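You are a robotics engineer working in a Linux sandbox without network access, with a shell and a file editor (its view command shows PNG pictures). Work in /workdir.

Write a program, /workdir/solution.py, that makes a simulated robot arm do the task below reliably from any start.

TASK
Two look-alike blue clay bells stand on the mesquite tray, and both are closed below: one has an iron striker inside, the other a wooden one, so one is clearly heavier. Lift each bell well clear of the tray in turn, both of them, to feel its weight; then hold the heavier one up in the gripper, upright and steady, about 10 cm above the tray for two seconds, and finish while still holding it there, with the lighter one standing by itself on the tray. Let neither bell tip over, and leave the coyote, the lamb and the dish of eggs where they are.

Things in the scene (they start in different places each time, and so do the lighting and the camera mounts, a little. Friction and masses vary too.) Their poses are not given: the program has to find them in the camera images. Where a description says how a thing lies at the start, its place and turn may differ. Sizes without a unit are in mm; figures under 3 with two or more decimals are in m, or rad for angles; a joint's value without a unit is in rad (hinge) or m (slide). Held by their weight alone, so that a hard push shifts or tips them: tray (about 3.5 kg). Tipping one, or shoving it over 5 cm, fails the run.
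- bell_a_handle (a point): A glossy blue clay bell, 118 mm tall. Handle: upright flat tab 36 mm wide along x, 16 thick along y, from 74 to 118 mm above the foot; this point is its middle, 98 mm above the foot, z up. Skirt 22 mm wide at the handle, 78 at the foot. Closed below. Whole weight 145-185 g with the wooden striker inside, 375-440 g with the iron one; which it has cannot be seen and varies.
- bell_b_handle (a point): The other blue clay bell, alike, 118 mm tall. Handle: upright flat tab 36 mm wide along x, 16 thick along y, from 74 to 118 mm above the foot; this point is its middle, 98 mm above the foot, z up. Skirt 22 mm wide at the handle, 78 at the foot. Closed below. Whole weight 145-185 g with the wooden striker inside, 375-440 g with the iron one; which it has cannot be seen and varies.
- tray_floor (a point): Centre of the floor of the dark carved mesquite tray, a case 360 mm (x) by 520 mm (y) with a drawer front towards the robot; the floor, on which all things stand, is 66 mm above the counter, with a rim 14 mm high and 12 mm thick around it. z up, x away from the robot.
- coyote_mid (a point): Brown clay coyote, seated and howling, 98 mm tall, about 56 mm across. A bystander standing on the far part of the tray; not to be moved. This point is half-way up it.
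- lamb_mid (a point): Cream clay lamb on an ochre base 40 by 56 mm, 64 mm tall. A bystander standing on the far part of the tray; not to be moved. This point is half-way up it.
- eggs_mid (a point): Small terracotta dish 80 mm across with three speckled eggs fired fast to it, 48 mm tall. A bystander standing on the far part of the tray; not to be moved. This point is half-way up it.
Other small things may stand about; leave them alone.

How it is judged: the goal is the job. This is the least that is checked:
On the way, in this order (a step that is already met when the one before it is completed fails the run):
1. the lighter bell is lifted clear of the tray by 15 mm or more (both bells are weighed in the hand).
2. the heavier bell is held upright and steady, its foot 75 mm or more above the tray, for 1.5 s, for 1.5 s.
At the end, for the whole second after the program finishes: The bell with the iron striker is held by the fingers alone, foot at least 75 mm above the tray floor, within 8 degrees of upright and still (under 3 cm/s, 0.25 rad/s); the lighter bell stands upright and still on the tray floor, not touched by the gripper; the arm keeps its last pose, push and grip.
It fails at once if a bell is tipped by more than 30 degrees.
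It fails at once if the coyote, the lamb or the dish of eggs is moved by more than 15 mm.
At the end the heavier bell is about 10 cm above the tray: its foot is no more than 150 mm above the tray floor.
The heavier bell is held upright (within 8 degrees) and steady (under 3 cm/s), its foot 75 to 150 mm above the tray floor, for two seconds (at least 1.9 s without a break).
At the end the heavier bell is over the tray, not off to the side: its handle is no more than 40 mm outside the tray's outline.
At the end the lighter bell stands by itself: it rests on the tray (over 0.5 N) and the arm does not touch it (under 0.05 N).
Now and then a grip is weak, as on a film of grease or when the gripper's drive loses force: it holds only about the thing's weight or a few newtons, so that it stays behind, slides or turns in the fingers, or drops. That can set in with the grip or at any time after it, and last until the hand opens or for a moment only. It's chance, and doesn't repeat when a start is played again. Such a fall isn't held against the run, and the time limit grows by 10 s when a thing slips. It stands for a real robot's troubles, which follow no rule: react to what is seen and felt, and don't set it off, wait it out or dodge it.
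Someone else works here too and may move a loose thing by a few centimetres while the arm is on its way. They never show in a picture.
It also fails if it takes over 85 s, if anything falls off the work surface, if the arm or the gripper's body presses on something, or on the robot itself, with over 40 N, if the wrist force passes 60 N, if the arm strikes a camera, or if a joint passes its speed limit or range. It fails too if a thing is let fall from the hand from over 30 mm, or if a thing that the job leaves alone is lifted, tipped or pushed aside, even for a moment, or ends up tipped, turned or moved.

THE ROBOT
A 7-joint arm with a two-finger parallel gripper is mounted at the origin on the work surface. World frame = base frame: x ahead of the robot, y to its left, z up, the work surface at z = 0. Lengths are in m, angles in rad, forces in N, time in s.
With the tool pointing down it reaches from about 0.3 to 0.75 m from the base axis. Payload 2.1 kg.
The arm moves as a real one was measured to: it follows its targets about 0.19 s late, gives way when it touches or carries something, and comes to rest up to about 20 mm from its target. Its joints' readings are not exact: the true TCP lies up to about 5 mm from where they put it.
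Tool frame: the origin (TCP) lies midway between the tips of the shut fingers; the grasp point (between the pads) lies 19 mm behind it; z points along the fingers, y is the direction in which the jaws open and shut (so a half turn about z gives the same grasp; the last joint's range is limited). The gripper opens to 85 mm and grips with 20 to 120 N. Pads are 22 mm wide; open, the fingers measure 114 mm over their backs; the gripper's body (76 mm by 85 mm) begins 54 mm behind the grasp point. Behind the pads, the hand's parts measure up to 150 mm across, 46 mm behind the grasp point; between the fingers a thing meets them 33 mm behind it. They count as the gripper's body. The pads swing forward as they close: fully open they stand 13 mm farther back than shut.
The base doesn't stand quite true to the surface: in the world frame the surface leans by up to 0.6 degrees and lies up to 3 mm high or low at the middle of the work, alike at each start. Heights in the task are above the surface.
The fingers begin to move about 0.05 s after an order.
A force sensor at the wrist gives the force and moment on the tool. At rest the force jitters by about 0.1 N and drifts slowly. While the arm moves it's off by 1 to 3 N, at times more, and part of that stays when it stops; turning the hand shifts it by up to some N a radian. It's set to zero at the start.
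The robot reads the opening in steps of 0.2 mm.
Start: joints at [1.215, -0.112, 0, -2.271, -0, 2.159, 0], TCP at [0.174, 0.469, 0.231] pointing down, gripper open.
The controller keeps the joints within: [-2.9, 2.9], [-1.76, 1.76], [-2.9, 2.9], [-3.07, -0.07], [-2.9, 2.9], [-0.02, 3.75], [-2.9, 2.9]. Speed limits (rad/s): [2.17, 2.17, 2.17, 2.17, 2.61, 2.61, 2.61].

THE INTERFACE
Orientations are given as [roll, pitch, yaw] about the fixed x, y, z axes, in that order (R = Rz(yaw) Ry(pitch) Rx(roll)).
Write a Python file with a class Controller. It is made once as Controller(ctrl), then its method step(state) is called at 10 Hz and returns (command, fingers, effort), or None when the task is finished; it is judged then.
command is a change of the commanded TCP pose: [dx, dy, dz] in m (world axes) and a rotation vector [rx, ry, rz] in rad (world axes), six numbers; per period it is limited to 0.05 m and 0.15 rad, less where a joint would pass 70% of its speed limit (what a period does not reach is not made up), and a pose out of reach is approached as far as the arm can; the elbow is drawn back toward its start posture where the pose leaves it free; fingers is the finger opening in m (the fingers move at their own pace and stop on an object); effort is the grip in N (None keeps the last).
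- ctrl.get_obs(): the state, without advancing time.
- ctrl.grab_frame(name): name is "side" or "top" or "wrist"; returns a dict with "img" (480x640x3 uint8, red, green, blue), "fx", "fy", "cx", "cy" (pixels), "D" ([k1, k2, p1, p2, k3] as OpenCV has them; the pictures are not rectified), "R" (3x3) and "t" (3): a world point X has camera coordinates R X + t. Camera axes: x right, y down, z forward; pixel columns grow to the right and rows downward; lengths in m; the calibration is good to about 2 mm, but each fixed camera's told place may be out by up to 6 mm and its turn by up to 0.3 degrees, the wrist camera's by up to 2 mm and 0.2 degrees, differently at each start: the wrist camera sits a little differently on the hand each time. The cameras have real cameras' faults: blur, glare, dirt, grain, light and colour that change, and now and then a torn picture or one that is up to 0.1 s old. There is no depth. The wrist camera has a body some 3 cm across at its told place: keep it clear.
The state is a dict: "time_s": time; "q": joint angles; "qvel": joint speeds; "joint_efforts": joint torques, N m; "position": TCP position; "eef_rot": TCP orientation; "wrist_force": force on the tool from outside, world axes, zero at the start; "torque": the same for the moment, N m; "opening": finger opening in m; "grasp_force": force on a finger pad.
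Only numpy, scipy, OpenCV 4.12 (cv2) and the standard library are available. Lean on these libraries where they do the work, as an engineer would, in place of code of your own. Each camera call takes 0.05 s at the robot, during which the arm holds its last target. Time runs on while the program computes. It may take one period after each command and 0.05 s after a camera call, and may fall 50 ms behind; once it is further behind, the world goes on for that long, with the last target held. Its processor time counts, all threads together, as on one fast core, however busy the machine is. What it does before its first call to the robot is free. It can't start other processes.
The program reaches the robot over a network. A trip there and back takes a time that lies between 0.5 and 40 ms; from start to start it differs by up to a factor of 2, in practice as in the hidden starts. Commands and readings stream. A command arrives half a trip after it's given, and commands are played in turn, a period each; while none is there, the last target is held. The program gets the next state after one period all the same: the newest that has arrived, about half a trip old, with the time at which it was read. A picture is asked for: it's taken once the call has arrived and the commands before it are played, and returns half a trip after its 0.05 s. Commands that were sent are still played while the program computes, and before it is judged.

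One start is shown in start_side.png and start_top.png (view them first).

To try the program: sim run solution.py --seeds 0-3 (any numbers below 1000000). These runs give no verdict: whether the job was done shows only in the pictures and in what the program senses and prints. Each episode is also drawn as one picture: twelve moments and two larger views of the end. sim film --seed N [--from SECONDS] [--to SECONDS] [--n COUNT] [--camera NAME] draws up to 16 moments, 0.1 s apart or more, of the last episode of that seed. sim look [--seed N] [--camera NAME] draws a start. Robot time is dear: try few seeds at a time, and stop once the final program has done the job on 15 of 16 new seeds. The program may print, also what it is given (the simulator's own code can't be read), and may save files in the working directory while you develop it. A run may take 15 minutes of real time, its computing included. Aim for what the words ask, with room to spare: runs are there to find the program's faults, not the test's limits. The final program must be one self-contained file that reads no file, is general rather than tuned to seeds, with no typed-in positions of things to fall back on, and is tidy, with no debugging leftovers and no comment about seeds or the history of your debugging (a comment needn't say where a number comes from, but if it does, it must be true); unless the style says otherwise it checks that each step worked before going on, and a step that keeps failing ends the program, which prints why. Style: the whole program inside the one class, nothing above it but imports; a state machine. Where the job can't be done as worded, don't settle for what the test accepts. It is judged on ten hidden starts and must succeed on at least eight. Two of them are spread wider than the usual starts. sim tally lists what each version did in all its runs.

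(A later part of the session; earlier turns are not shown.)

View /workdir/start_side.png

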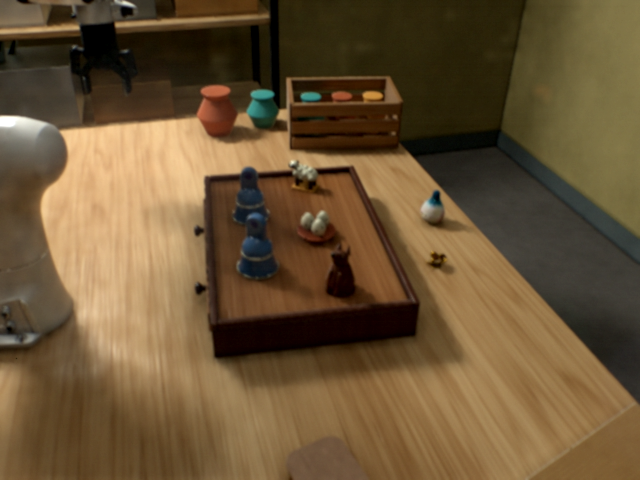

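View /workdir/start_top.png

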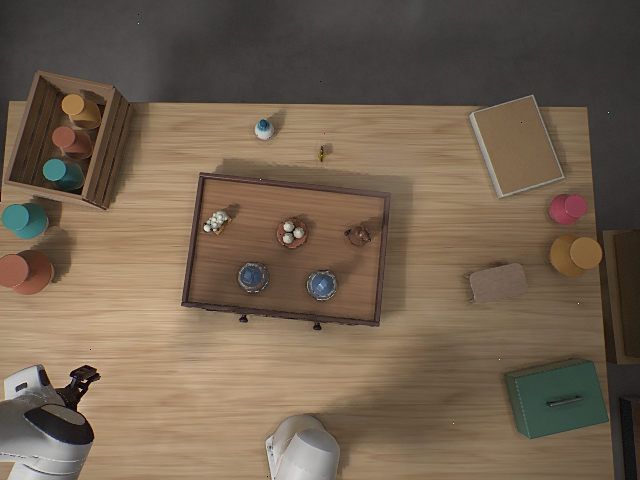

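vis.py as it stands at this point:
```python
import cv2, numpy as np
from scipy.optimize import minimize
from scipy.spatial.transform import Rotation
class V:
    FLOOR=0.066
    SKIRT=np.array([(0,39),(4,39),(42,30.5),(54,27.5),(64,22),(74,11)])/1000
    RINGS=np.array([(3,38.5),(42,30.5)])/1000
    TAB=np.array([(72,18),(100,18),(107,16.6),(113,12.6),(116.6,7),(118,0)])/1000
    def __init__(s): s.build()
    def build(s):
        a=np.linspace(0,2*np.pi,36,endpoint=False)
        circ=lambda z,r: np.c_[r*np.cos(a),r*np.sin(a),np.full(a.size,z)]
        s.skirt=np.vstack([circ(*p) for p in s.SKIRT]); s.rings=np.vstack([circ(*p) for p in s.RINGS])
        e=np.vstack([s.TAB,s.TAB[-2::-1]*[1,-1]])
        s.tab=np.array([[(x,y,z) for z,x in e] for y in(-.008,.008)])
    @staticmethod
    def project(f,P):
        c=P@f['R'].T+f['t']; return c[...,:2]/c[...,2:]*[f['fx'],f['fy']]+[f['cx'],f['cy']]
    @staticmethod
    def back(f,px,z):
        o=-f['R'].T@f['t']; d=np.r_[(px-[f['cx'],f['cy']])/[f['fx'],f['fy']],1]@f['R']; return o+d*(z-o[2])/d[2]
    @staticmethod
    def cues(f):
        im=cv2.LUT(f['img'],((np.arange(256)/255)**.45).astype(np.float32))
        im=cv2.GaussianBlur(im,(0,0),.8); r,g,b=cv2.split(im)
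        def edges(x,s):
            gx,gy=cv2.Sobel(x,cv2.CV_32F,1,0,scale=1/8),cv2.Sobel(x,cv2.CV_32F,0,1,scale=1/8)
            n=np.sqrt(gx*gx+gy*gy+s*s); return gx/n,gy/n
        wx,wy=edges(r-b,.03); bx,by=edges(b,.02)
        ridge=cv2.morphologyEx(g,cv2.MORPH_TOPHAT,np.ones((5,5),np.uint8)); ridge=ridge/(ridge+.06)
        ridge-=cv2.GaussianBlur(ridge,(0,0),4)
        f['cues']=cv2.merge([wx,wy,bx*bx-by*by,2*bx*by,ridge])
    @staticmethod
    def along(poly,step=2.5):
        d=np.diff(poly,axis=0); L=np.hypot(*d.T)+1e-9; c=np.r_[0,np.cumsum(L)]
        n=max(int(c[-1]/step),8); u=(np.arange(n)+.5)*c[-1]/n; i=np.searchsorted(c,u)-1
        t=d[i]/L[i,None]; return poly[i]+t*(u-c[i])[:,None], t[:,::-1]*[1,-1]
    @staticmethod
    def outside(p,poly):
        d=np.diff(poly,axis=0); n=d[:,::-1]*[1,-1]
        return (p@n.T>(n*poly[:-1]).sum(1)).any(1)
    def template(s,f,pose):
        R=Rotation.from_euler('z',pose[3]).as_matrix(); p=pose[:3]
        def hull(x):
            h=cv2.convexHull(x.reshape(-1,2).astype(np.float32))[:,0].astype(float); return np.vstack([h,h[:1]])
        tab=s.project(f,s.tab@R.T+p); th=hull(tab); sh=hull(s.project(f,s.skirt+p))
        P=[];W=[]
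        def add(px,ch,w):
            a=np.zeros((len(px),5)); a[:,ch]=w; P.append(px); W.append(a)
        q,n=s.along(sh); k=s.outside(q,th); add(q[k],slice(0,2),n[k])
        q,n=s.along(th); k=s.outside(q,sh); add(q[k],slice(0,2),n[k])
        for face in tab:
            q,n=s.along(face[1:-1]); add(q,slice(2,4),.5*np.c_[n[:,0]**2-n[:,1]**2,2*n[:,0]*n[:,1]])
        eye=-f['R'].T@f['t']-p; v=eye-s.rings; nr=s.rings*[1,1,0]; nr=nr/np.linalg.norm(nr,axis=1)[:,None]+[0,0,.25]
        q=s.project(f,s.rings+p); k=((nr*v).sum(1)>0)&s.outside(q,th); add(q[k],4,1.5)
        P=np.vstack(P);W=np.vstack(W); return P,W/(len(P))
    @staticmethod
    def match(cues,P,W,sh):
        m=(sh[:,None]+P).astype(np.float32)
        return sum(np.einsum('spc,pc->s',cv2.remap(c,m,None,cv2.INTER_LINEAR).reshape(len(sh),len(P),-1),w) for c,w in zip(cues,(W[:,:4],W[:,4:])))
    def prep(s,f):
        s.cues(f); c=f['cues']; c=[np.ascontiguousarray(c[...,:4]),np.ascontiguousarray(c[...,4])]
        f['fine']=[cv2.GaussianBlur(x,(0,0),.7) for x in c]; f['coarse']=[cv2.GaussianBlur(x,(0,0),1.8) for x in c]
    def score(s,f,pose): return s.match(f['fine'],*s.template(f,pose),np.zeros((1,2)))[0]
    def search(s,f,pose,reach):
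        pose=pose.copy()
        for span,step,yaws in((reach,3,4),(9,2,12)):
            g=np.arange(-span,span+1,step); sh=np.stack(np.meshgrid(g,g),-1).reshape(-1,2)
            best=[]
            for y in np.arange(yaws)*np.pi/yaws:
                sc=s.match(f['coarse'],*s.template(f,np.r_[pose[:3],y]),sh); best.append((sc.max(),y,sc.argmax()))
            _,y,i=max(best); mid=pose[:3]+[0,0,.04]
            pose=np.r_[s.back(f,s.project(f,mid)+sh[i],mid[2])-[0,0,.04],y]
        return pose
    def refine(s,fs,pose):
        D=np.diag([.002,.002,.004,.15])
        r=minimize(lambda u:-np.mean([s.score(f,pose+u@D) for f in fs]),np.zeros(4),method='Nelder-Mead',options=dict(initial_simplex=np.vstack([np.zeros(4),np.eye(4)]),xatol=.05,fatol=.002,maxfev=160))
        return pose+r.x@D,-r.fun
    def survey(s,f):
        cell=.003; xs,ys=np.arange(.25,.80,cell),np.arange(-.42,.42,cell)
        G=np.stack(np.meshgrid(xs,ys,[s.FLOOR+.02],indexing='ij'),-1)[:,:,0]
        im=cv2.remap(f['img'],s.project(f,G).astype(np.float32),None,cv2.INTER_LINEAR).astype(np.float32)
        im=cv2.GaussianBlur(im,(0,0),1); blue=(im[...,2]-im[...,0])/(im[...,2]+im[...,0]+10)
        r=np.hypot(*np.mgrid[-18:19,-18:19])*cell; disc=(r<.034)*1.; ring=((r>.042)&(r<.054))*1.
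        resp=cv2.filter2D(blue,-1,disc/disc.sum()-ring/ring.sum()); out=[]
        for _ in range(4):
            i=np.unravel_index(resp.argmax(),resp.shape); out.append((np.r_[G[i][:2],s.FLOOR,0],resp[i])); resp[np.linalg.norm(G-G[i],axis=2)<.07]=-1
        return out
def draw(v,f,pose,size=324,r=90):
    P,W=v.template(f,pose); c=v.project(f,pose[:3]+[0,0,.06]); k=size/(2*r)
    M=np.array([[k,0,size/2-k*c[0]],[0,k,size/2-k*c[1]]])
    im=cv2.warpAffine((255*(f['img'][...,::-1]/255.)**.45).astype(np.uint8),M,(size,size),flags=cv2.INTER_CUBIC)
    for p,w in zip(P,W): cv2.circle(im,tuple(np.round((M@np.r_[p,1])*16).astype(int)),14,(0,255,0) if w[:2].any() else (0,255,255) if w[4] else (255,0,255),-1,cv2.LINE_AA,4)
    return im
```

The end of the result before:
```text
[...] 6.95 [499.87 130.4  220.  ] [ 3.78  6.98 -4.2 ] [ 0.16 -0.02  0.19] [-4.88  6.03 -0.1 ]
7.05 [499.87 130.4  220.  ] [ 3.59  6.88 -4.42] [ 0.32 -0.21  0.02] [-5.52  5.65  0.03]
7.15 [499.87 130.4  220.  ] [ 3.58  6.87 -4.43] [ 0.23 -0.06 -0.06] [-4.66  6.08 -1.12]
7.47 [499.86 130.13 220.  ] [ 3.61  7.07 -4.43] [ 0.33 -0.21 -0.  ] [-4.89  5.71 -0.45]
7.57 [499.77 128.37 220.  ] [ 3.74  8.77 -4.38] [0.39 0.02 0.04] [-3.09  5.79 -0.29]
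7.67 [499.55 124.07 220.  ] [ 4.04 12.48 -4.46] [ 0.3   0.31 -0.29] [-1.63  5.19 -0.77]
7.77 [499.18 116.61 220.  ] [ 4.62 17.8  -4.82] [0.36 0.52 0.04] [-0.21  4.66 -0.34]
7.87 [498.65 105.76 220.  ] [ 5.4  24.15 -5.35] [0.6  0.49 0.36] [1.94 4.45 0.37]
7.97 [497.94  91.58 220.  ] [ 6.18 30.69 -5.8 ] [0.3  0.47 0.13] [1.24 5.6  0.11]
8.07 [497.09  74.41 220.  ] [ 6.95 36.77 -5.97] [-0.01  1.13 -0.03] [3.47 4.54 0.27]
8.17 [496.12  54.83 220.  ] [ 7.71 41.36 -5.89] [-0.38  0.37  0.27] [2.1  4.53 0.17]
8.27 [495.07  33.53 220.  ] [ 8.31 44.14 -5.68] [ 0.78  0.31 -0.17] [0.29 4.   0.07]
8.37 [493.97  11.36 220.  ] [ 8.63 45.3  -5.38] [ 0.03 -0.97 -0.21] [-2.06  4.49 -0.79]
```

```bash
cd /workdir; mkdir -p tops; for s in $(seq 0 47); do cp $(sim look --seed $s --camera top | cut -d' ' -f2) tops/$s.png; done
cat > t4.py <<'E'
from vis import *
import pickle
np.set_printoptions(precision=3,suppress=True,linewidth=160)
V.SKIRT=np.array([(0,39),(8,39.5),(54,28),(64,22),(74,11)])/1000
V.RINGS=np.array([(3.5,39),(42,30.5)])/1000
V.TAB=np.array([(72,18),(100,18),(107,16),(113,11.5),(116.5,5),(118,0)])/1000
v=V(); f=dict(pickle.load(open('dat/a1.pkl','rb'))[0][0]); T=[]
for s in range(48):
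    f['img']=cv2.imread(f'tops/{s}.png')[...,::-1].copy(); B=v.survey(f)
    print(s,np.array([x for b,x in B]),B[0][0][:2],B[1][0][:2],np.linalg.norm(B[0][0]-B[1][0]).round(3))
    im=f['img'][...,::-1].copy()
    for j,(b,x) in enumerate(B[:3]): cv2.circle(im,tuple(v.project(f,b[:3]).astype(int)),20,(0,255,0) if j<2 else (0,0,255))
    T.append(im[130:345,140:460])
cv2.imwrite('m.png',np.vstack([np.hstack(T[i:i+6]) for i in range(0,48,6)]))
rng=np.random.default_rng(0)
for s,i,f,p in pickle.load(open('dat/keep.pkl','rb')):
    if i%3: continue
    sc=[]
    for k in range(8):
        a=k*np.pi/4; q=p+[.14*np.cos(a),.14*np.sin(a),0,0]; q,x=v.refine([f],v.search(f,q,45)); sc.append(x if abs(q[2]-.066)<.015 else -x)
    print(s,round(v.refine([f],p)[1],2),np.array(sc))
E
python3 t4.py
```

View /workdir/m.png

```text
0 [0.35  0.229 0.107 0.098] [ 0.484 -0.096] [0.541 0.141] 0.244
1 [0.332 0.32  0.101 0.096] [0.43  0.243] [ 0.481 -0.036] 0.284
2 [0.403 0.347 0.133 0.129] [ 0.472 -0.051] [0.538 0.189] 0.249
3 [0.354 0.307 0.118 0.089] [ 0.505 -0.216] [0.448 0.063] 0.285
4 [0.363 0.336 0.124 0.105] [ 0.547 -0.147] [0.55  0.072] 0.219
5 [0.353 0.319 0.09  0.085] [ 0.451 -0.087] [0.463 0.078] 0.165
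6 [0.368 0.365 0.139 0.137] [0.52  0.228] [ 0.472 -0.072] 0.304
7 [0.356 0.304 0.099 0.086] [0.427 0.   ] [0.412 0.291] 0.291
8 [0.342 0.326 0.114 0.091] [ 0.424 -0.054] [0.493 0.174] 0.238
9 [0.36  0.314 0.115 0.114] [ 0.469 -0.117] [0.517 0.18 ] 0.301
10 [0.364 0.353 0.125 0.11 ] [ 0.493 -0.099] [0.52  0.036] 0.138
11 [0.224 0.076 0.073 0.071] [ 0.454 -0.012] [0.481 0.126] 0.141
12 [0.37  0.361 0.13  0.111] [ 0.517 -0.048] [0.481 0.12 ] 0.172
13 [0.34  0.301 0.095 0.09 ] [ 0.541 -0.114] [0.475 0.123] 0.246
14 [0.322 0.282 0.093 0.083] [ 0.484 -0.036] [0.49  0.201] 0.237
15 [0.352 0.329 0.098 0.091] [ 0.457 -0.132] [0.487 0.003] 0.138
16 [0.371 0.355 0.122 0.118] [ 0.43  -0.201] [ 0.493 -0.057] 0.157
17 [0.382 0.348 0.114 0.093] [ 0.505 -0.195] [0.472 0.093] 0.29
18 [0.371 0.335 0.121 0.119] [ 0.418 -0.21 ] [0.508 0.069] 0.293
19 [0.37  0.345 0.104 0.104] [ 0.481 -0.084] [0.508 0.126] 0.212
20 [0.37  0.333 0.11  0.094] [ 0.46  -0.045] [0.433 0.147] 0.194
21 [0.375 0.315 0.116 0.1  ] [ 0.481 -0.021] [0.478 0.258] 0.279
22 [0.286 0.193 0.114 0.104] [ 0.4   -0.234] [0.439 0.06 ] 0.297
23 [0.379 0.332 0.104 0.099] [ 0.541 -0.135] [0.574 0.147] 0.284
24 [0.393 0.35  0.126 0.118] [ 0.454 -0.183] [0.445 0.024] 0.207
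25 [0.356 0.296 0.08  0.077] [ 0.472 -0.261] [ 0.466 -0.03 ] 0.231
26 [0.361 0.321 0.109 0.091] [ 0.46  -0.159] [0.484 0.123] 0.283
27 [0.37  0.353 0.114 0.113] [ 0.445 -0.171] [0.526 0.039] 0.225
28 [0.325 0.301 0.105 0.093] [0.433 0.072] [0.415 0.261] 0.19
29 [0.414 0.386 0.131 0.127] [ 0.415 -0.267] [ 0.436 -0.051] 0.217
30 [0.397 0.349 0.127 0.123] [ 0.463 -0.123] [0.493 0.153] 0.278
31 [0.368 0.339 0.1   0.084] [ 0.505 -0.192] [0.487 0.012] 0.205
32 [0.337 0.296 0.107 0.098] [ 0.529 -0.15 ] [0.526 0.153] 0.303
33 [0.411 0.393 0.13  0.12 ] [ 0.469 -0.18 ] [0.529 0.039] 0.227
34 [0.343 0.322 0.131 0.112] [ 0.466 -0.051] [0.463 0.162] 0.213
35 [0.357 0.342 0.111 0.11 ] [0.49  0.006] [0.403 0.132] 0.153
36 [0.386 0.349 0.126 0.118] [ 0.397 -0.219] [0.457 0.06 ] 0.285
37 [0.397 0.306 0.14  0.125] [ 0.43  -0.276] [0.433 0.006] 0.282
38 [0.414 0.397 0.136 0.13 ] [ 0.463 -0.105] [0.514 0.081] 0.193
39 [0.297 0.217 0.102 0.07 ] [0.439 0.234] [ 0.46  -0.021] 0.256
40 [0.343 0.337 0.119 0.109] [0.511 0.234] [ 0.472 -0.024] 0.261
41 [0.337 0.315 0.114 0.101] [ 0.511 -0.129] [0.55  0.084] 0.217
42 [0.357 0.303 0.114 0.113] [ 0.475 -0.03 ] [0.472 0.273] 0.303
43 [0.374 0.346 0.111 0.111] [ 0.43  -0.156] [0.436 0.06 ] 0.216
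44 [0.314 0.273 0.1   0.079] [ 0.466 -0.078] [0.385 0.18 ] 0.27
45 [0.302 0.29  0.12  0.111] [ 0.412 -0.105] [0.409 0.147] 0.252
46 [0.348 0.343 0.115 0.094] [ 0.511 -0.213] [ 0.55  -0.054] 0.164
47 [0.357 0.342 0.129 0.098] [ 0.523 -0.084] [0.592 0.171] 0.264
0 0.66 [0.194 0.188 0.142 0.124 0.097 0.159 0.146 0.169]
0 0.68 [0.102 0.153 0.19  0.118 0.086 0.126 0.108 0.171]
3 0.59 [0.161 0.133 0.111 0.115 0.111 0.138 0.1   0.115]
3 0.6 [0.236 0.121 0.117 0.125 0.076 0.148 0.144 0.146]
5 0.33 [0.152 0.15  0.103 0.197 0.129 0.162 0.487 0.1  ]
5 0.57 [0.142 0.148 0.318 0.186 0.1   0.193 0.099 0.189]
12 0.49 [ 0.182  0.17   0.123  0.2   -0.134  0.17   0.481  0.136]
12 0.51 [0.069 0.22  0.514 0.158 0.092 0.162 0.148 0.173]
6 0.65 [0.146 0.132 0.117 0.116 0.088 0.117 0.127 0.12 ]
6 0.64 [0.126 0.147 0.101 0.148 0.095 0.123 0.072 0.146]
1 0.35 [0.233 0.152 0.129 0.126 0.112 0.135 0.095 0.11 ]
1 0.34 [0.144 0.189 0.177 0.105 0.144 0.146 0.069 0.15 ]
```

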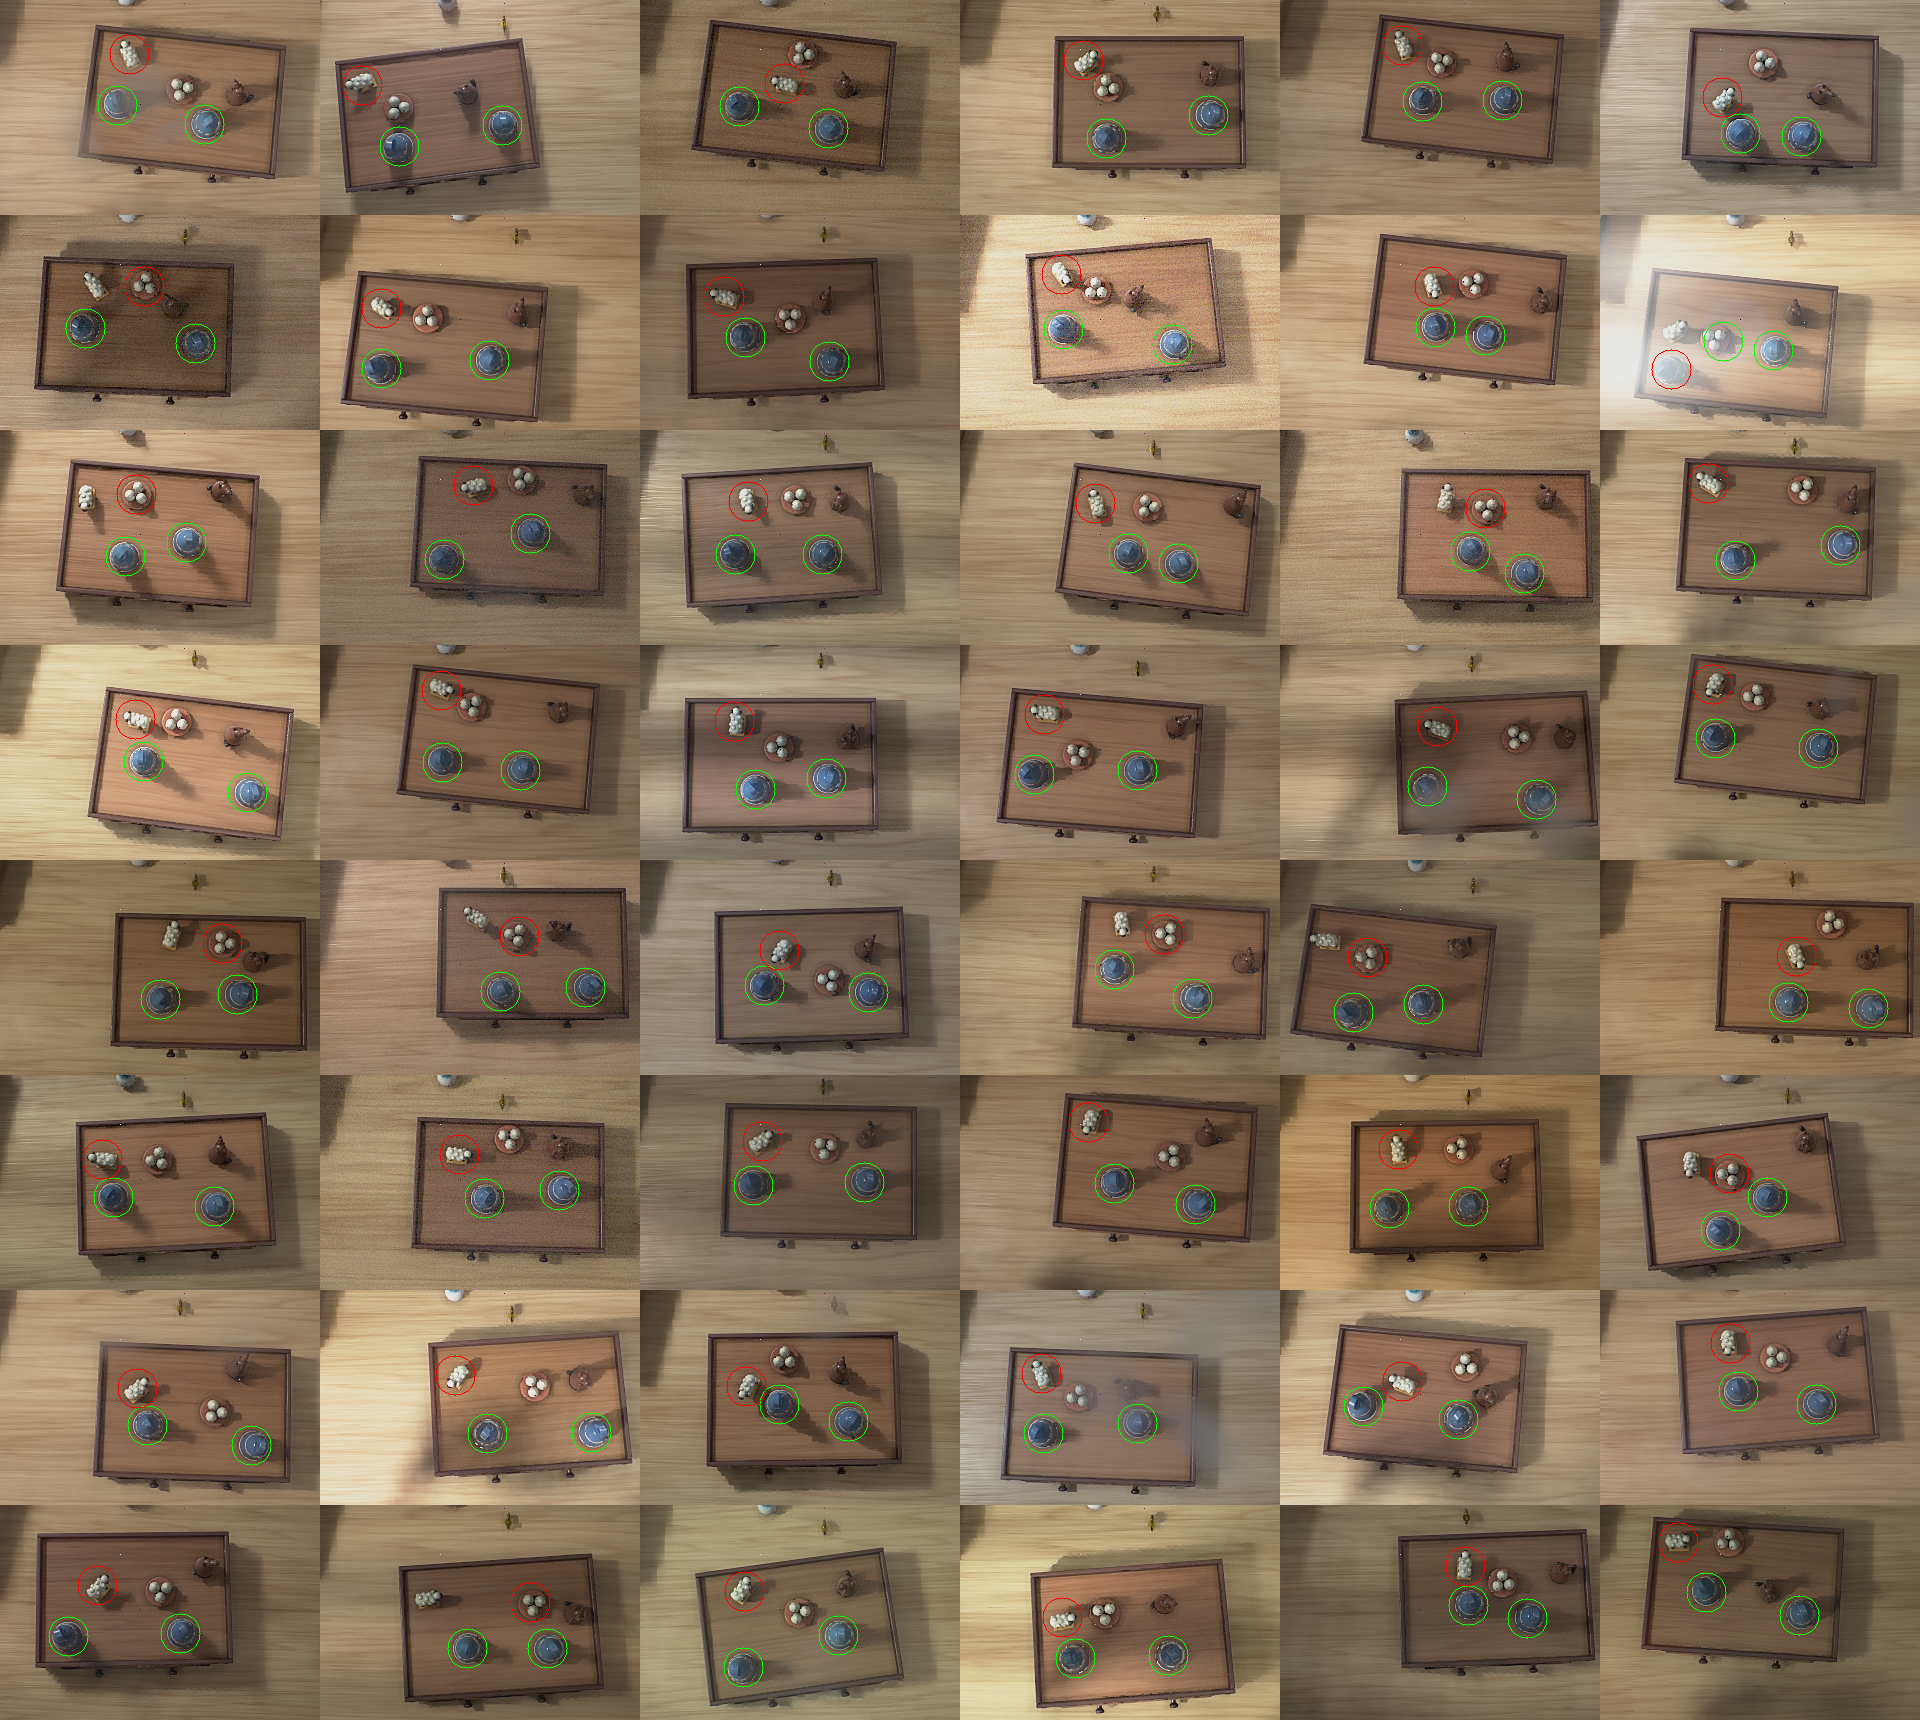

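```bash
cd /workdir; cat > solution.py <<'E'
from collections import deque
from types import SimpleNamespace

import cv2
import numpy as np
from scipy.optimize import minimize
from scipy.spatial.transform import Rotation


class Controller:
    """Weighs two bells in the hand and holds up the heavier one.

    A state machine. Each state is a generator method: it yields one command per
    period and returns the next state, or None to end the program.

        survey -> approach -> descend -> grip -> weigh -> present -> end
                     ^                             |         |
                     +------ release <- set_down <-+---------+

    The top camera finds the bells roughly. The wrist camera then fits an outline
    model of the bell, before every grasp and while the bell is in the hand.
    A bell's pose is [x, y, z of the foot's centre, yaw of the tab].
    """

    PERIOD = 0.1
    LAG_PERIODS = 3
    MAX_TRIES = 4

    # Bell shape as (height above the foot, half width), m.
    SKIRT = np.array([(0, 39), (8, 39.5), (54, 28), (64, 22), (74, 11)]) / 1000
    RINGS = np.array([(3.5, 39), (42, 30.5)]) / 1000
    TAB = np.array([(72, 18), (100, 18), (107, 16), (113, 11.5), (116.5, 5), (118, 0)]) / 1000
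    TAB_THICKNESS = 0.016

    # Heights, m.
    FLOOR = 0.066           # tray floor above the counter
    GRASP = 0.085           # TCP above the foot when gripping
    HOVER = 0.155           # TCP above the foot when looking and travelling
    WEIGH_LIFT = 0.048
    SHOW_LIFT = 0.103
    SHOW_TIME = 2.6         # s

    # Gripper.
    OPEN = 0.085
    READY = 0.060           # narrow enough to pass the bell's neighbours
    EFFORT = 60.0

    # Forces, N.
    WEIGHT_RANGE = (0.8, 5.6)
    WEIGHT_GAP = 1.2        # least difference that tells the bells apart
    BUMP = 7.0
    TOUCH = 2.0

    # Vision.
    CLEARLY_BLUE = 0.16     # top-camera score of a certain bell
    GOOD_FIT = 0.27         # outline score that identifies a bell anywhere
    FAIR_FIT = 0.18         # enough where a bell is known to stand
    SLIP = 0.007            # m, shift in the hand that calls for a new grasp
    VIEW_YAWS = (0.0, 0.9, -0.9)

    def __init__(self, ctrl):
        cv2.setNumThreads(1)
        self.ctrl = ctrl
        angles = np.linspace(0, 2 * np.pi, 36, endpoint=False)
        self.skirt, self.rings = (
            np.array([(r * np.cos(a), r * np.sin(a), z) for z, r in profile for a in angles])
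            for profile in (self.SKIRT, self.RINGS))
        edge = np.vstack([self.TAB, self.TAB[-2::-1] * [1, -1]])
        self.tab = np.array([[(x, side * self.TAB_THICKNESS / 2, z) for z, x in edge]
                             for side in (-1, 1)])
        self.gamma = ((np.arange(256) / 255) ** 0.45).astype(np.float32)

        self.obs = None
        self.bells = []
        self.bell = None        # the bell being worked on
        self.decoys = []        # places that looked blue from above but hold no bell
        self.grasp = None
        self.failures = {}
        self.fingers = self.OPEN
        self.trim = np.zeros(6)
        self.recent = deque(maxlen=self.LAG_PERIODS)
        self.running = self.survey()

    def step(self, state):
        if self.obs is None:
            self.home = np.array(state["position"])
            self.home_yaw = state["eef_rot"][2]
            self.target = np.r_[self.home, self.home_yaw]
            self.sent = self.home, Rotation.from_euler("xyz", state["eef_rot"])
        self.obs = state
        while self.running is not None:
            try:
                return next(self.running)
            except StopIteration as finished:
                self.running = finished.value() if finished.value else None
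        return None

    # ------------------------------------------------------------------ states

    def survey(self):
        """Find both bells with the top camera, the arm out of its view."""
        yield from self.move(np.r_[self.target[:2], self.FLOOR + self.HOVER, self.target[3]]
                             if self.bells else self.target)
        yield from self.move(np.r_[self.home, self.home_yaw], speed=0.3)
        found = self.find_bells()
        if len(found) < 2:
            yield from self.wait(0.5)
            return self.retry("the top camera does not show two bells", self.survey)
        if self.bells:
            straight, crossed = (sum(self.distance(a.pose, b.pose) for a, b in zip(self.bells, order))
                                 for order in (found, found[::-1]))
            for old, new in zip(self.bells, found if straight < crossed else found[::-1]):
                old.pose, old.certain = new.pose, new.certain
        else:
            self.bells = sorted(found, key=lambda bell: self.distance(bell.pose, self.home))
        return self.approach

    def approach(self):
        """Hover over the next bell, fingers square to its tab."""
        bell = self.bell = self.next_bell()
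        self.fingers = self.OPEN
        for turn in self.VIEW_YAWS:
            yaw = self.square_yaw(bell.pose[3] + turn)
            yield from self.move(np.r_[bell.pose[:2], self.FLOOR + self.HOVER, yaw], speed=0.25)
            yield from self.wait(0.4)
            if self.locate(bell, reach=72):
                break
        else:
            if not bell.certain:
                self.decoys.append(bell.pose)
            return self.retry("the wrist camera finds no standing bell", self.survey)
        for _ in range(3):
            above = self.over(bell, self.HOVER)
            shift, turn = self.distance(above, self.target), abs(above[3] - self.target[3])
            yield from self.move(above)
            if shift < 0.025 and turn < 0.3:
                return self.descend
            yield from self.wait(0.4)
            if not self.locate(bell, reach=45):
                break
        return self.retry("the hand cannot be lined up with the bell", self.approach)

    def descend(self):
        """Bring the open fingers round the tab and confirm that it is between them."""
        bell, rest = self.bell, self.force()
        self.fingers = self.READY

        def bumped():
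            return self.force() - rest > self.BUMP

        clear = yield from self.move(self.over(bell, self.GRASP), speed=0.08, stop=bumped)
        for _ in range(3):
            clear = clear and (yield from self.settle(stop=bumped))
            if not clear or not self.locate(bell, reach=36):
                break
            goal = self.over(bell, self.GRASP)
            error = goal[:3] - self.obs["position"]
            turn = abs(goal[3] - self.target[3])
            if np.hypot(*error[:2]) > 0.014 or turn > 0.5:
                break
            if np.hypot(*error[:2]) < 0.003 and abs(error[2]) < 0.005 and turn < 0.15:
                return self.grip
            clear = yield from self.move(goal, speed=0.04, stop=bumped)
        yield from self.rise()
        return self.retry("the fingers did not get round the tab", self.approach)

    def grip(self):
        """Zero the scale, close on the tab and note how the bell sits in the hand."""
        tare = yield from self.mean_force(0.5)
        for self.fingers in (0.040, 0.030, 0.022, 0.016, 0.008, 0.0):
            yield self.command()
        yield from self.wait(0.4)
        self.grasp = SimpleNamespace(tare=tare, target=self.target.copy(), trim=self.trim.copy(),
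                                     height=self.obs["position"][2], slipping=False)
        if not self.pinching():
            why = f"the fingers closed to {self.obs['opening'] * 1000:.0f} mm, not on the tab's faces"
            return self.retry(why, self.release)
        frame = self.wrist_view()
        self.grasp.view = {key: frame[key] for key in ("R", "t")}
        self.grasp.pose, self.grasp.fit = self.refine(frame, np.r_[self.bell.pose[:3], self.target[3]])
        return self.weigh

    def weigh(self):
        """Lift the bell clear, feel its weight and decide what comes next."""
        bell = self.bell
        if not (yield from self.lift(self.WEIGH_LIFT)):
            return self.slipped()
        weight = self.grasp.tare - (yield from self.mean_force(0.6))
        if not (self.WEIGHT_RANGE[0] < weight < self.WEIGHT_RANGE[1] and self.secure()):
            return self.slipped()
        self.report(f"bell {self.bells.index(bell) + 1} weighs {weight:.2f} N")
        bell.weight, other = weight, self.other(bell)
        if other.weight is None:
            return self.set_down
        if abs(weight - other.weight) < self.WEIGHT_GAP:
            other.weight = None
            return self.retry("the two weights are too alike", self.set_down)
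        return self.present if weight > other.weight else self.set_down

    def present(self):
        """Hold the heavier bell up, checking all the while that it stays put."""
        if not (yield from self.lift(self.SHOW_LIFT)):
            return self.slipped()
        least = (self.bell.weight + self.other(self.bell).weight) / 2
        start = self.obs["time_s"]
        while self.obs["time_s"] - start < self.SHOW_TIME:
            weight = self.grasp.tare - (yield from self.mean_force(0.2))
            if weight < least or not self.secure():
                return self.slipped()
        height = self.obs["position"][2] - self.grasp.height
        self.report(f"done: holding the heavier bell {height * 1000:.0f} mm above the tray")
        return None

    def set_down(self):
        """Lower the bell to where it stood, until the tray carries it."""
        grasp = self.grasp

        def landed():
            return self.force() - grasp.tare > self.TOUCH

        def lost():
            return not self.pinching()

        near = grasp.target + [0, 0, 0.030 if grasp.slipping else 0.008, 0]
        near[2] = min(near[2], self.target[2])
        if (yield from self.move(near, speed=0.09, stop=lost)):
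            yield from self.wait(0.2)
            while not landed() and not lost():
                if self.obs["position"][2] < grasp.height - 0.010 or self.target[2] < grasp.height - 0.03:
                    return self.retry("the tray was not felt under the bell", self.release)
                self.target[2] -= 0.0018
                yield self.command()
        self.target[2] = max(self.target[2], self.obs["position"][2] - 0.002)
        return self.release

    def release(self):
        """Let go, rise and confirm that the bell stands by itself."""
        self.fingers = self.READY
        for _ in range(20):
            yield self.command()
            if self.obs["opening"] > self.READY - 0.006:
                break
        else:
            self.report("stopped: the fingers do not open")
            return None
        yield from self.rise()
        self.fingers = self.OPEN
        yield from self.wait(0.3)
        if not self.locate(self.bell, reach=72):
            yield from self.wait(0.7)
            if not self.locate(self.bell, reach=72):
                return self.retry("the bell is not seen standing where it was left", self.survey)
        return self.approach

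    # --------------------------------------------------------------- decisions

    def next_bell(self):
        """A bell that is still to be weighed, or else the heavier one."""
        unweighed = [bell for bell in self.bells if bell.weight is None]
        return unweighed[0] if unweighed else max(self.bells, key=lambda bell: bell.weight)

    def other(self, bell):
        return self.bells[1] if bell is self.bells[0] else self.bells[0]

    def retry(self, why, state):
        """Go on with `state`, unless this fault has come up too often."""
        self.failures[why] = self.failures.get(why, 0) + 1
        if self.failures[why] >= self.MAX_TRIES:
            self.report(f"stopped: {why} ({self.MAX_TRIES} times)")
            return None
        self.report(f"{why}; trying again")
        return state

    def slipped(self):
        """Choose the recovery from a grasp that does not hold."""
        self.grasp.slipping = True
        if self.pinching():
            return self.retry("the bell slipped in the fingers", self.set_down)
        return self.retry("the bell left the fingers", self.release)

    def report(self, text):
        print(f"{self.obs['time_s']:5.1f} s  {text}")

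    # ------------------------------------------------------------------- touch

    def force(self):
        return self.obs["wrist_force"][2]

    def mean_force(self, seconds):
        samples = []
        for _ in range(round(seconds / self.PERIOD)):
            yield self.command()
            samples.append(self.force())
        return np.mean(samples)

    def pinching(self):
        return abs(self.obs["opening"] - self.TAB_THICKNESS) < 0.004

    def secure(self):
        """Whether the bell still sits in the hand as it was gripped."""
        if not self.pinching():
            return False
        grasp = self.grasp
        if grasp.fit < self.GOOD_FIT:
            return True
        for _ in range(2):
            # With the camera pose of the moment of gripping, a firmly held bell keeps its pose.
            frame = {**self.wrist_view(), **grasp.view}
            pose, fit = self.refine(frame, self.search(frame, grasp.pose, 21, turn=False), turn=False)
            if fit < self.FAIR_FIT or np.linalg.norm(pose[:3] - grasp.pose[:3]) < self.SLIP:
                return True
        return False

    # ------------------------------------------------------------------ motion

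    @staticmethod
    def distance(a, b):
        return np.hypot(a[0] - b[0], a[1] - b[1])

    @staticmethod
    def pointing_down(yaw):
        return Rotation.from_euler("xyz", [np.pi, 0, yaw])

    @staticmethod
    def square_yaw(yaw, near=0.0):
        """The equivalent grasp yaw closest to `near`."""
        return (yaw - near + np.pi / 2) % np.pi - np.pi / 2 + near

    def over(self, bell, height):
        yaw = self.square_yaw(bell.pose[3], np.clip(self.target[3], -0.3, 0.3))
        return np.r_[bell.pose[:2], bell.pose[2] + height, yaw]

    def command(self):
        """One period's command towards the target [x, y, z, yaw] plus the trim."""
        position = self.target[:3] + self.trim[:3]
        rotation = Rotation.from_rotvec(self.trim[3:]) * self.pointing_down(self.target[3])
        change = np.r_[position - self.sent[0], (rotation * self.sent[1].inv()).as_rotvec()]
        self.sent = position, rotation
        self.recent.append(self.target.copy())
        return change, self.fingers, self.EFFORT

    def correct(self, gain):
        """Trim away the arm's standing error, allowing for its lag; returns the error."""
        due = self.recent[0] if self.recent else self.target
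        actual = Rotation.from_euler("xyz", self.obs["eef_rot"])
        error = np.r_[due[:3] - self.obs["position"], (self.pointing_down(due[3]) * actual.inv()).as_rotvec()]
        limit = np.repeat([0.025, 0.06], 3)
        self.trim = np.clip(self.trim + gain * error, -limit, limit)
        return error

    def move(self, goal, speed=0.12, stop=lambda: False):
        """Go smoothly to `goal` at a mean `speed`; False if `stop` ended the move."""
        start = self.target.copy()
        way = goal - start
        if np.abs(way).max() < 1e-4:
            return True
        upright = self.distance(start, goal) < 0.004 and abs(way[3]) < 0.1
        seconds = max(np.linalg.norm(way[:3]) / speed, abs(way[3]) / 0.6, 0.3)
        for u in np.linspace(0, 1, int(np.ceil(seconds / self.PERIOD)) + 1)[1:]:
            if stop():
                self.target[2] = self.obs["position"][2]
                return False
            if upright:
                self.correct(np.array([0.25, 0.25, 0, 0.2, 0.2, 0.2]))
            self.target = start + way * u * u * (3 - 2 * u)
            yield self.command()
        return True

    def wait(self, seconds):
        for _ in range(round(seconds / self.PERIOD)):
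            yield self.command()

    def settle(self, tolerance=0.0018, stop=lambda: False):
        """Close in on the target and come to rest; False if `stop` ended it."""
        for period in range(18):
            if stop():
                self.target[2] = self.obs["position"][2]
                return False
            before = np.array(self.obs["position"])
            yield self.command()
            if period < self.LAG_PERIODS - 1:
                continue
            error = self.correct(0.3)
            if (np.linalg.norm(error[:3]) < tolerance and np.linalg.norm(error[3:]) < 0.015
                    and np.linalg.norm(self.obs["position"] - before) < 0.001):
                break
        return True

    def rise(self):
        height = max(self.FLOOR + self.HOVER, self.target[2])
        yield from self.move(np.r_[self.target[:2], height, self.target[3]], speed=0.1)
        yield from self.wait(0.2)

    def lift(self, height):
        """Raise the held bell to `height` above where it stood; False if it is lost."""
        def lost():
            return not self.pinching()

        goal = np.r_[self.grasp.target[:2], self.grasp.height + height, self.grasp.target[3]]
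        if not ((yield from self.move(goal, speed=0.05, stop=lost))
                and (yield from self.settle(tolerance=0.005, stop=lost))):
            return False
        yield from self.wait(0.2)
        return True

    # ------------------------------------------------------------------ vision

    def picture(self, name):
        frame = dict(self.ctrl.grab_frame(name))
        if np.any(frame["D"]):
            matrix = np.array([[frame["fx"], 0, frame["cx"]], [0, frame["fy"], frame["cy"]], [0, 0, 1]])
            frame["img"] = cv2.undistort(frame["img"], matrix, np.asarray(frame["D"], float))
        return frame

    @staticmethod
    def project(frame, points):
        seen = points @ frame["R"].T + frame["t"]
        return seen[..., :2] / seen[..., 2:] * [frame["fx"], frame["fy"]] + [frame["cx"], frame["cy"]]

    @staticmethod
    def unproject(frame, pixel, height):
        eye = -frame["R"].T @ frame["t"]
        ray = np.r_[(pixel - [frame["cx"], frame["cy"]]) / [frame["fx"], frame["fy"]], 1] @ frame["R"]
        return eye + ray * (height - eye[2]) / ray[2]

    def find_bells(self):
        """The two most bell-like blue discs on a brown ground within the arm's reach."""
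        frames = [self.picture("top") for _ in range(3)]
        cell = 0.003
        grid = np.stack(np.meshgrid(np.arange(0.25, 0.78, cell), np.arange(-0.48, 0.48, cell),
                                    [self.FLOOR + 0.03], indexing="ij"), -1)[:, :, 0]
        pixels = self.project(frames[0], grid).astype(np.float32)
        plan = np.median([cv2.remap(frame["img"], pixels, None, cv2.INTER_LINEAR) for frame in frames], axis=0)
        red, _, blue = cv2.split(cv2.GaussianBlur(plan.astype(np.float32), (0, 0), 1))
        blueness = (blue - red) / (blue + red + 10)
        radius = np.hypot(*np.mgrid[-18:19, -18:19]) * cell
        inside, around = (cv2.filter2D(blueness, -1, mask / mask.sum())
                          for mask in (radius < 0.034, (radius > 0.042) & (radius < 0.054)))
        score = np.minimum(inside, 0.1) - around + np.minimum(inside, 0)
        score[np.linalg.norm(grid[..., :2], axis=2) > 0.78] = -1
        for decoy in self.decoys:
            score[np.linalg.norm(grid[..., :2] - decoy[:2], axis=2) < 0.05] = -1
        found = []
        for _ in range(2):
            best = np.unravel_index(score.argmax(), score.shape)
            if score[best] > 0.02:
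                found.append(SimpleNamespace(pose=np.r_[grid[best][:2], self.FLOOR, 0.0], weight=None,
                                             certain=score[best] > self.CLEARLY_BLUE))
            apart = np.linalg.norm(grid - grid[best], axis=2)
            score[(apart < 0.07) | (apart > 0.55)] = -1
        return found

    def wrist_view(self):
        """A wrist picture with the edge cues that the outline is matched against.

        The cues are nearly independent of exposure: the direction from blue or black
        towards wood colour, the direction of edges in blue, and thin bright lines.
        """
        frame = self.picture("wrist")
        red, green, blue = cv2.split(cv2.GaussianBlur(cv2.LUT(frame["img"], self.gamma), (0, 0), 0.8))

        def direction(image, noise):
            dx, dy = (cv2.Sobel(image, cv2.CV_32F, *order, scale=1 / 8) for order in ((1, 0), (0, 1)))
            size = np.sqrt(dx * dx + dy * dy + noise * noise)
            return dx / size, dy / size

        bx, by = direction(blue, 0.02)
        edges = cv2.merge([*direction(red - blue, 0.03), bx * bx - by * by, 2 * bx * by])
        lines = cv2.morphologyEx(green, cv2.MORPH_TOPHAT, np.ones((5, 5), np.uint8))
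        lines /= lines + 0.06
        lines -= cv2.GaussianBlur(lines, (0, 0), 4)
        for name, blur in (("fine", 0.7), ("coarse", 1.8)):
            frame[name] = [cv2.GaussianBlur(cue, (0, 0), blur) for cue in (edges, lines)]
        return frame

    def outline(self, frame, pose):
        """Pixels on the bell's visible edges, and the weight of each cue at them."""
        def hull(pixels):
            corners = cv2.convexHull(pixels.reshape(-1, 2).astype(np.float32))[:, 0]
            return np.vstack([corners, corners[:1]]).astype(float)

        def along(line):
            steps = np.diff(line, axis=0)
            lengths = np.hypot(*steps.T) + 1e-9
            run = np.r_[0, np.cumsum(lengths)]
            count = max(int(run[-1] / 2.5), 8)
            at = (np.arange(count) + 0.5) * run[-1] / count
            index = np.searchsorted(run, at) - 1
            tangent = steps[index] / lengths[index, None]
            return line[index] + tangent * (at - run[index])[:, None], tangent[:, ::-1] * [1, -1]

        def outside(pixels, polygon):
            normals = np.diff(polygon, axis=0)[:, ::-1] * [1, -1]
            return (pixels @ normals.T > (normals * polygon[:-1]).sum(1)).any(1)

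        parts = []

        def add(pixels, cues, values):
            weights = np.zeros((len(pixels), 5))
            weights[:, cues] = values
            parts.append((pixels, weights))

        foot = pose[:3]
        faces = self.project(frame, self.tab @ Rotation.from_euler("z", pose[3]).as_matrix().T + foot)
        tab, skirt = hull(faces), hull(self.project(frame, self.skirt + foot))
        for shape, cover in ((skirt, tab), (tab, skirt)):
            pixels, normals = along(shape)
            free = outside(pixels, cover)
            add(pixels[free], [0, 1], normals[free])
        for face in faces:
            pixels, normals = along(face[1:-1])
            nx, ny = normals.T
            add(pixels, [2, 3], 0.5 * np.c_[nx * nx - ny * ny, 2 * nx * ny])
        radial = self.rings[:, :2] / np.linalg.norm(self.rings[:, :2], axis=1, keepdims=True)
        to_eye = -frame["R"].T @ frame["t"] - foot - self.rings
        pixels = self.project(frame, self.rings + foot)
        facing = (radial * to_eye[:, :2]).sum(1) + 0.25 * to_eye[:, 2] > 0
        add(pixels[facing & outside(pixels, tab)], [4], 1.5)
        pixels, weights = (np.vstack(part) for part in zip(*parts))
        return pixels, weights / len(pixels)

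    @staticmethod
    def match(cues, pixels, weights, shifts):
        """The outline's score at each of the pixel shifts."""
        where = (shifts[:, None] + pixels).astype(np.float32)
        edges, lines = (cv2.remap(cue, where, None, cv2.INTER_LINEAR) for cue in cues)
        return np.einsum("spc,pc->s", edges, weights[:, :4]) + lines @ weights[:, 4]

    def search(self, frame, pose, reach, turn=True):
        """The best pose on a grid of yaws and of shifts up to `reach` pixels."""
        waist = np.array([0, 0, 0.04])
        for span, stride, turns in ((reach, 3, 4), (8, 2, 12)):
            axis = np.arange(-span, span + 1, stride)
            shifts = np.stack(np.meshgrid(axis, axis), -1).reshape(-1, 2)
            yaws = np.arange(turns) * np.pi / turns if turn else pose[3:]
            scores = np.array([self.match(frame["coarse"], *self.outline(frame, np.r_[pose[:3], yaw]), shifts)
                               for yaw in yaws])
            yaw, shift = np.unravel_index(scores.argmax(), scores.shape)
            middle = pose[:3] + waist
            middle = self.unproject(frame, self.project(frame, middle) + shifts[shift], middle[2])
            pose = np.r_[middle - waist, yaws[yaw]]
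        return pose

    def refine(self, frame, pose, turn=True):
        """The locally best pose and its score; height, weakly seen, is drawn to its first value."""
        along_ray = pose[:3] + [0, 0, 0.04] + frame["R"].T @ frame["t"]
        steps = np.array([[0.002, 0, 0, 0], [0, 0.002, 0, 0],
                          [*(0.004 * along_ray / along_ray[2]), 0], [0, 0, 0, 0.15]])[:4 if turn else 3]

        def cost(u):
            fit = self.match(frame["fine"], *self.outline(frame, pose + u @ steps), np.zeros((1, 2)))[0]
            return 0.006 * u[2] ** 2 - fit

        simplex = np.vstack([np.zeros(len(steps)), np.eye(len(steps))])
        best = minimize(cost, simplex[0], method="Nelder-Mead",
                        options={"initial_simplex": simplex, "xatol": 0.05, "fatol": 0.002, "maxfev": 160})
        return pose + best.x @ steps, -best.fun

    def locate(self, bell, reach):
        """Update a standing bell's pose from the wrist camera; False if it is not seen."""
        for _ in range(2):
            frame = self.wrist_view()
            pose, fit = self.refine(frame, self.search(frame, bell.pose, reach))
            expected = bell.certain and self.distance(pose, bell.pose) < 0.022
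            if (fit > (self.FAIR_FIT if expected else self.GOOD_FIT) and abs(pose[2] - self.FLOOR) < 0.016
                    and self.distance(pose, self.other(bell).pose) > 0.06):
                bell.pose, bell.certain = pose, True
                return True
        return False
E
cat > devtail.py <<'E'

import pickle
Base=Controller
class Controller(Base):
    def __init__(s,c):
        super().__init__(c); s.L=[]; s.F=[]; s.last=None; np.set_printoptions(precision=1,suppress=True,linewidth=200)
    def step(s,st):
        r=super().step(st)
        n=s.running.__name__ if s.running else None
        s.L.append((st,n,s.target.copy(),s.trim.copy(),s.fingers))
        if n!=s.last: print(f"   {st['time_s']:.1f} -> {n} err",(st['position']-s.target[:3])*1e3,'F',st['wrist_force'],'open',round(st['opening']*1e3,1),round(st['grasp_force'])); s.last=n
        if r is None: pickle.dump((s.F,s.L),open('/workdir/dat/r%.6f.pkl'%s.L[0][0]['joint_efforts'][0],'wb'))
        return r
    def refine(s,f,pose,turn=True):
        p,fit=super().refine(f,pose,turn)
        s.F.append(({k:f[k] for k in ('img','R','t','fx','fy','cx','cy','D')},p,fit,s.obs['time_s'],s.running.__name__))
        ref=s.bell.pose if turn else s.grasp.pose
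        print(f"      {s.obs['time_s']:.1f} fit {fit:.2f} d",(p-ref)[:3]*1e3,'z %.1f yaw %.0f'%(p[2]*1e3,np.degrees(s.square_yaw(p[3]))))
        return p,fit
E
cat > dev.sh <<'E'
cat solution.py devtail.py $EXTRA > dev.py
for s in "$@"; do rm -f dat/r*.pkl; sim run dev.py --seeds $s; mv dat/r*.pkl dat/s$s.pkl; done
E
cat > t5.py <<'E'
from solution import *
import pickle
f=dict(pickle.load(open('dat/a1.pkl','rb'))[0][0])
class C:
    def grab_frame(s,n): return f
c=Controller(C())
from vis import V
for s in range(48):
    f['img']=cv2.imread(f'tops/{s}.png')[...,::-1].copy(); B=c.find_bells(); A=V().survey(f)
    d=[round(min(c.distance(b.pose,a[0]) for a in A[:2]),3) for b in B]
    if len(B)<2 or max(d)>.008 or not all(b.certain for b in B): print(s,d,B)
E
python3 t5.py; bash dev.sh 0 1
```

```text
11 [np.float64(0.0), np.float64(0.153)] [namespace(pose=array([ 0.454, -0.012,  0.066,  0.   ]), weight=None, certain=np.True_), namespace(pose=array([0.409, 0.261, 0.066, 0.   ]), weight=None, certain=np.False_)]
seed 0: stopped at 25.32 s: the program stopped with an error, or used up its computing time (25.32 s, 0.12 s of it while the program computed)
  peaks (forces smoothed over 0.04 s; joint_speed as a share of its limit): {'wrist_N': 4.5, 'joint_speed': 0.32}
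  printed:
    Traceback (most recent call last):
      File "/workdir/dev.py", line 577, in step
        r=super().step(st)
      File "/workdir/dev.py", line 93, in step
        return next(self.running)
      File "/workdir/dev.py", line 191, in weigh
        self.report(f"bell {self.bells.index(bell) + 1} weighs {weight:.2f} N")
                            ~~~~~~~~~~~~~~~~^^^^^^
    ValueError: The truth value of an array with more than one element is ambiguous. Use a.any() or a.all()
       0.0 -> approach err [-2.4  2.3  0. ] F [0. 0. 0.] open 85.4 0
          2.7 fit 0.65 d [ 7.3 -3.  -1.4] z 64.6 yaw 17
       3.3 -> descend err [-7.2  1.6  0.7] F [ 0.5 -0.4 -0. ] open 85.1 0
          6.0 fit 0.62 d [-1.6  2.5  1.3] z 65.9 yaw 14
       6.0 -> grip err [-2.   1.   1.6] F [ 0.5 -0.3  0. ] open 60.0 0
          7.5 fit 0.56 d [ 0.6 -2.9  0.5] z 66.4 yaw 9
       7.5 -> weigh err [-1.8 -0.3  0.4] F [ 0.4 -0.1  1.9] open 15.3 60
          10.5 fit 0.56 d [ 0.  -0.1  0.3] z 66.7 yaw 9
     10.5 s  bell 1 weighs 1.54 N
       10.5 -> set_down err [0.5 0.1 6.3] F [ 0.3 -0.6 -1.7] open 15.3 59
       12.3 -> release err [-4.2 -1.4  2. ] F [-2.7 -0.3  7.4] open 15.3 61
          14.0 fit 0.63 d [-1.9 -5.  -0.6] z 65.3 yaw 19
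       14.0 -> approach err [1.5 6.6 7.3] F [ 0.4  0.  -0. ] open 84.9 0
          15.6 fit 0.67 d [ 5.9 -8.1 -2. ] z 64.0 yaw -53
          17.6 fit 0.72 d [-1.1 -1.9 -0.4] z 63.7 yaw -51
       17.9 -> descend err [-4.   1.2 15.1] F [ 0.3 -0.7  0.1] open 84.9 0
          20.6 fit 0.74 d [-0.1  2.4  1.3] z 65.0 yaw -50
       20.6 -> grip err [-0.6  0.2 -3.3] F [ 0.5 -0.9  0.1] open 60.0 0
          22.2 fit 0.68 d [ 0.1 -0.1 -0.1] z 64.9 yaw -52
       22.2 -> weigh err [ 1.6 -0.4 -2.6] F [ 0.5 -0.9 -2.7] open 15.3 60
          25.3 fit 0.68 d [ 0.   0.  -0.1] z 64.7 yaw -52
seed 0 drawn, picture: /workdir/pics/film_8_0.png
1 run
seed 1: stopped at 25.10 s: the program stopped with an error, or used up its computing time (25.1 s, 0.21 s of it while the program computed)
  peaks (forces smoothed over 0.04 s; joint_speed as a share of its limit): {'wrist_N': 5.11, 'joint_speed': 0.29}
  printed:
    Traceback (most recent call last):
      File "/workdir/dev.py", line 577, in step
        r=super().step(st)
      File "/workdir/dev.py", line 93, in step
        return next(self.running)
      File "/workdir/dev.py", line 191, in weigh
        self.report(f"bell {self.bells.index(bell) + 1} weighs {weight:.2f} N")
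                            ~~~~~~~~~~~~~~~~^^^^^^
    ValueError: The truth value of an array with more than one element is ambiguous. Use a.any() or a.all()
       0.0 -> approach err [-1.7  1.5  0. ] F [0. 0. 0.] open 85.4 0
          2.7 fit 0.40 d [16.3 -3.5 -6.3] z 59.7 yaw -1
       3.1 -> descend err [-19.6  -0.    6.1] F [-1.   0.4 -0.3] open 85.1 0
          5.5 fit 0.45 d [-2.3  0.8  1.9] z 61.6 yaw -1
       5.5 -> grip err [-0.9  0.1  1.3] F [-0.4  0.   0.1] open 60.0 0
          7.0 fit 0.33 d [ 0.1 -1.9 -0.1] z 61.5 yaw -4
       7.0 -> weigh err [-1.   0.   0.3] F [-0.   0.2  0.5] open 15.3 60
          10.0 fit 0.42 d [-1.7  0.1  2.7] z 64.2 yaw -4
     10.0 s  bell 1 weighs 4.18 N
       10.0 -> set_down err [0.7 0.6 7. ] F [-0.4  0.2 -4.2] open 15.3 59
       12.4 -> release err [-2.2 -1.8  2. ] F [-1.5 -0.5  2.1] open 15.3 60
          14.1 fit 0.39 d [ 0.5 -5.9 -3.3] z 58.3 yaw 0
       14.1 -> approach err [-1.5  5.  12. ] F [-0.3  0.2 -0.4] open 84.9 0
          15.8 fit 0.37 d [ 16.7 -15.5  -6.6] z 59.4 yaw 12
       16.3 -> descend err [-16.8   8.1  21.8] F [-0.5  0.5 -0.1] open 84.9 0
          19.0 fit 0.40 d [-1.7  4.2  3.1] z 62.5 yaw 10
          21.0 fit 0.39 d [ 0.  -0.4 -0.2] z 62.4 yaw 10
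       21.0 -> grip err [0.4 0.9 1.5] F [-0.4 -0.2  0.2] open 60.0 0
          22.6 fit 0.31 d [-0.1 -0.6  0.8] z 63.1 yaw 12
       22.6 -> weigh err [-0.8  0.8 -0.4] F [-0.3 -0.2  0.5] open 15.3 59
          25.0 fit 0.39 d [-1.6 -0.3  2. ] z 65.1 yaw 12
seed 1 drawn, picture: /workdir/pics/film_9_1.png
1 run
mv: cannot stat 'dat/r*.pkl': No such file or directory
mv: cannot stat 'dat/r*.pkl': No such file or directory
```

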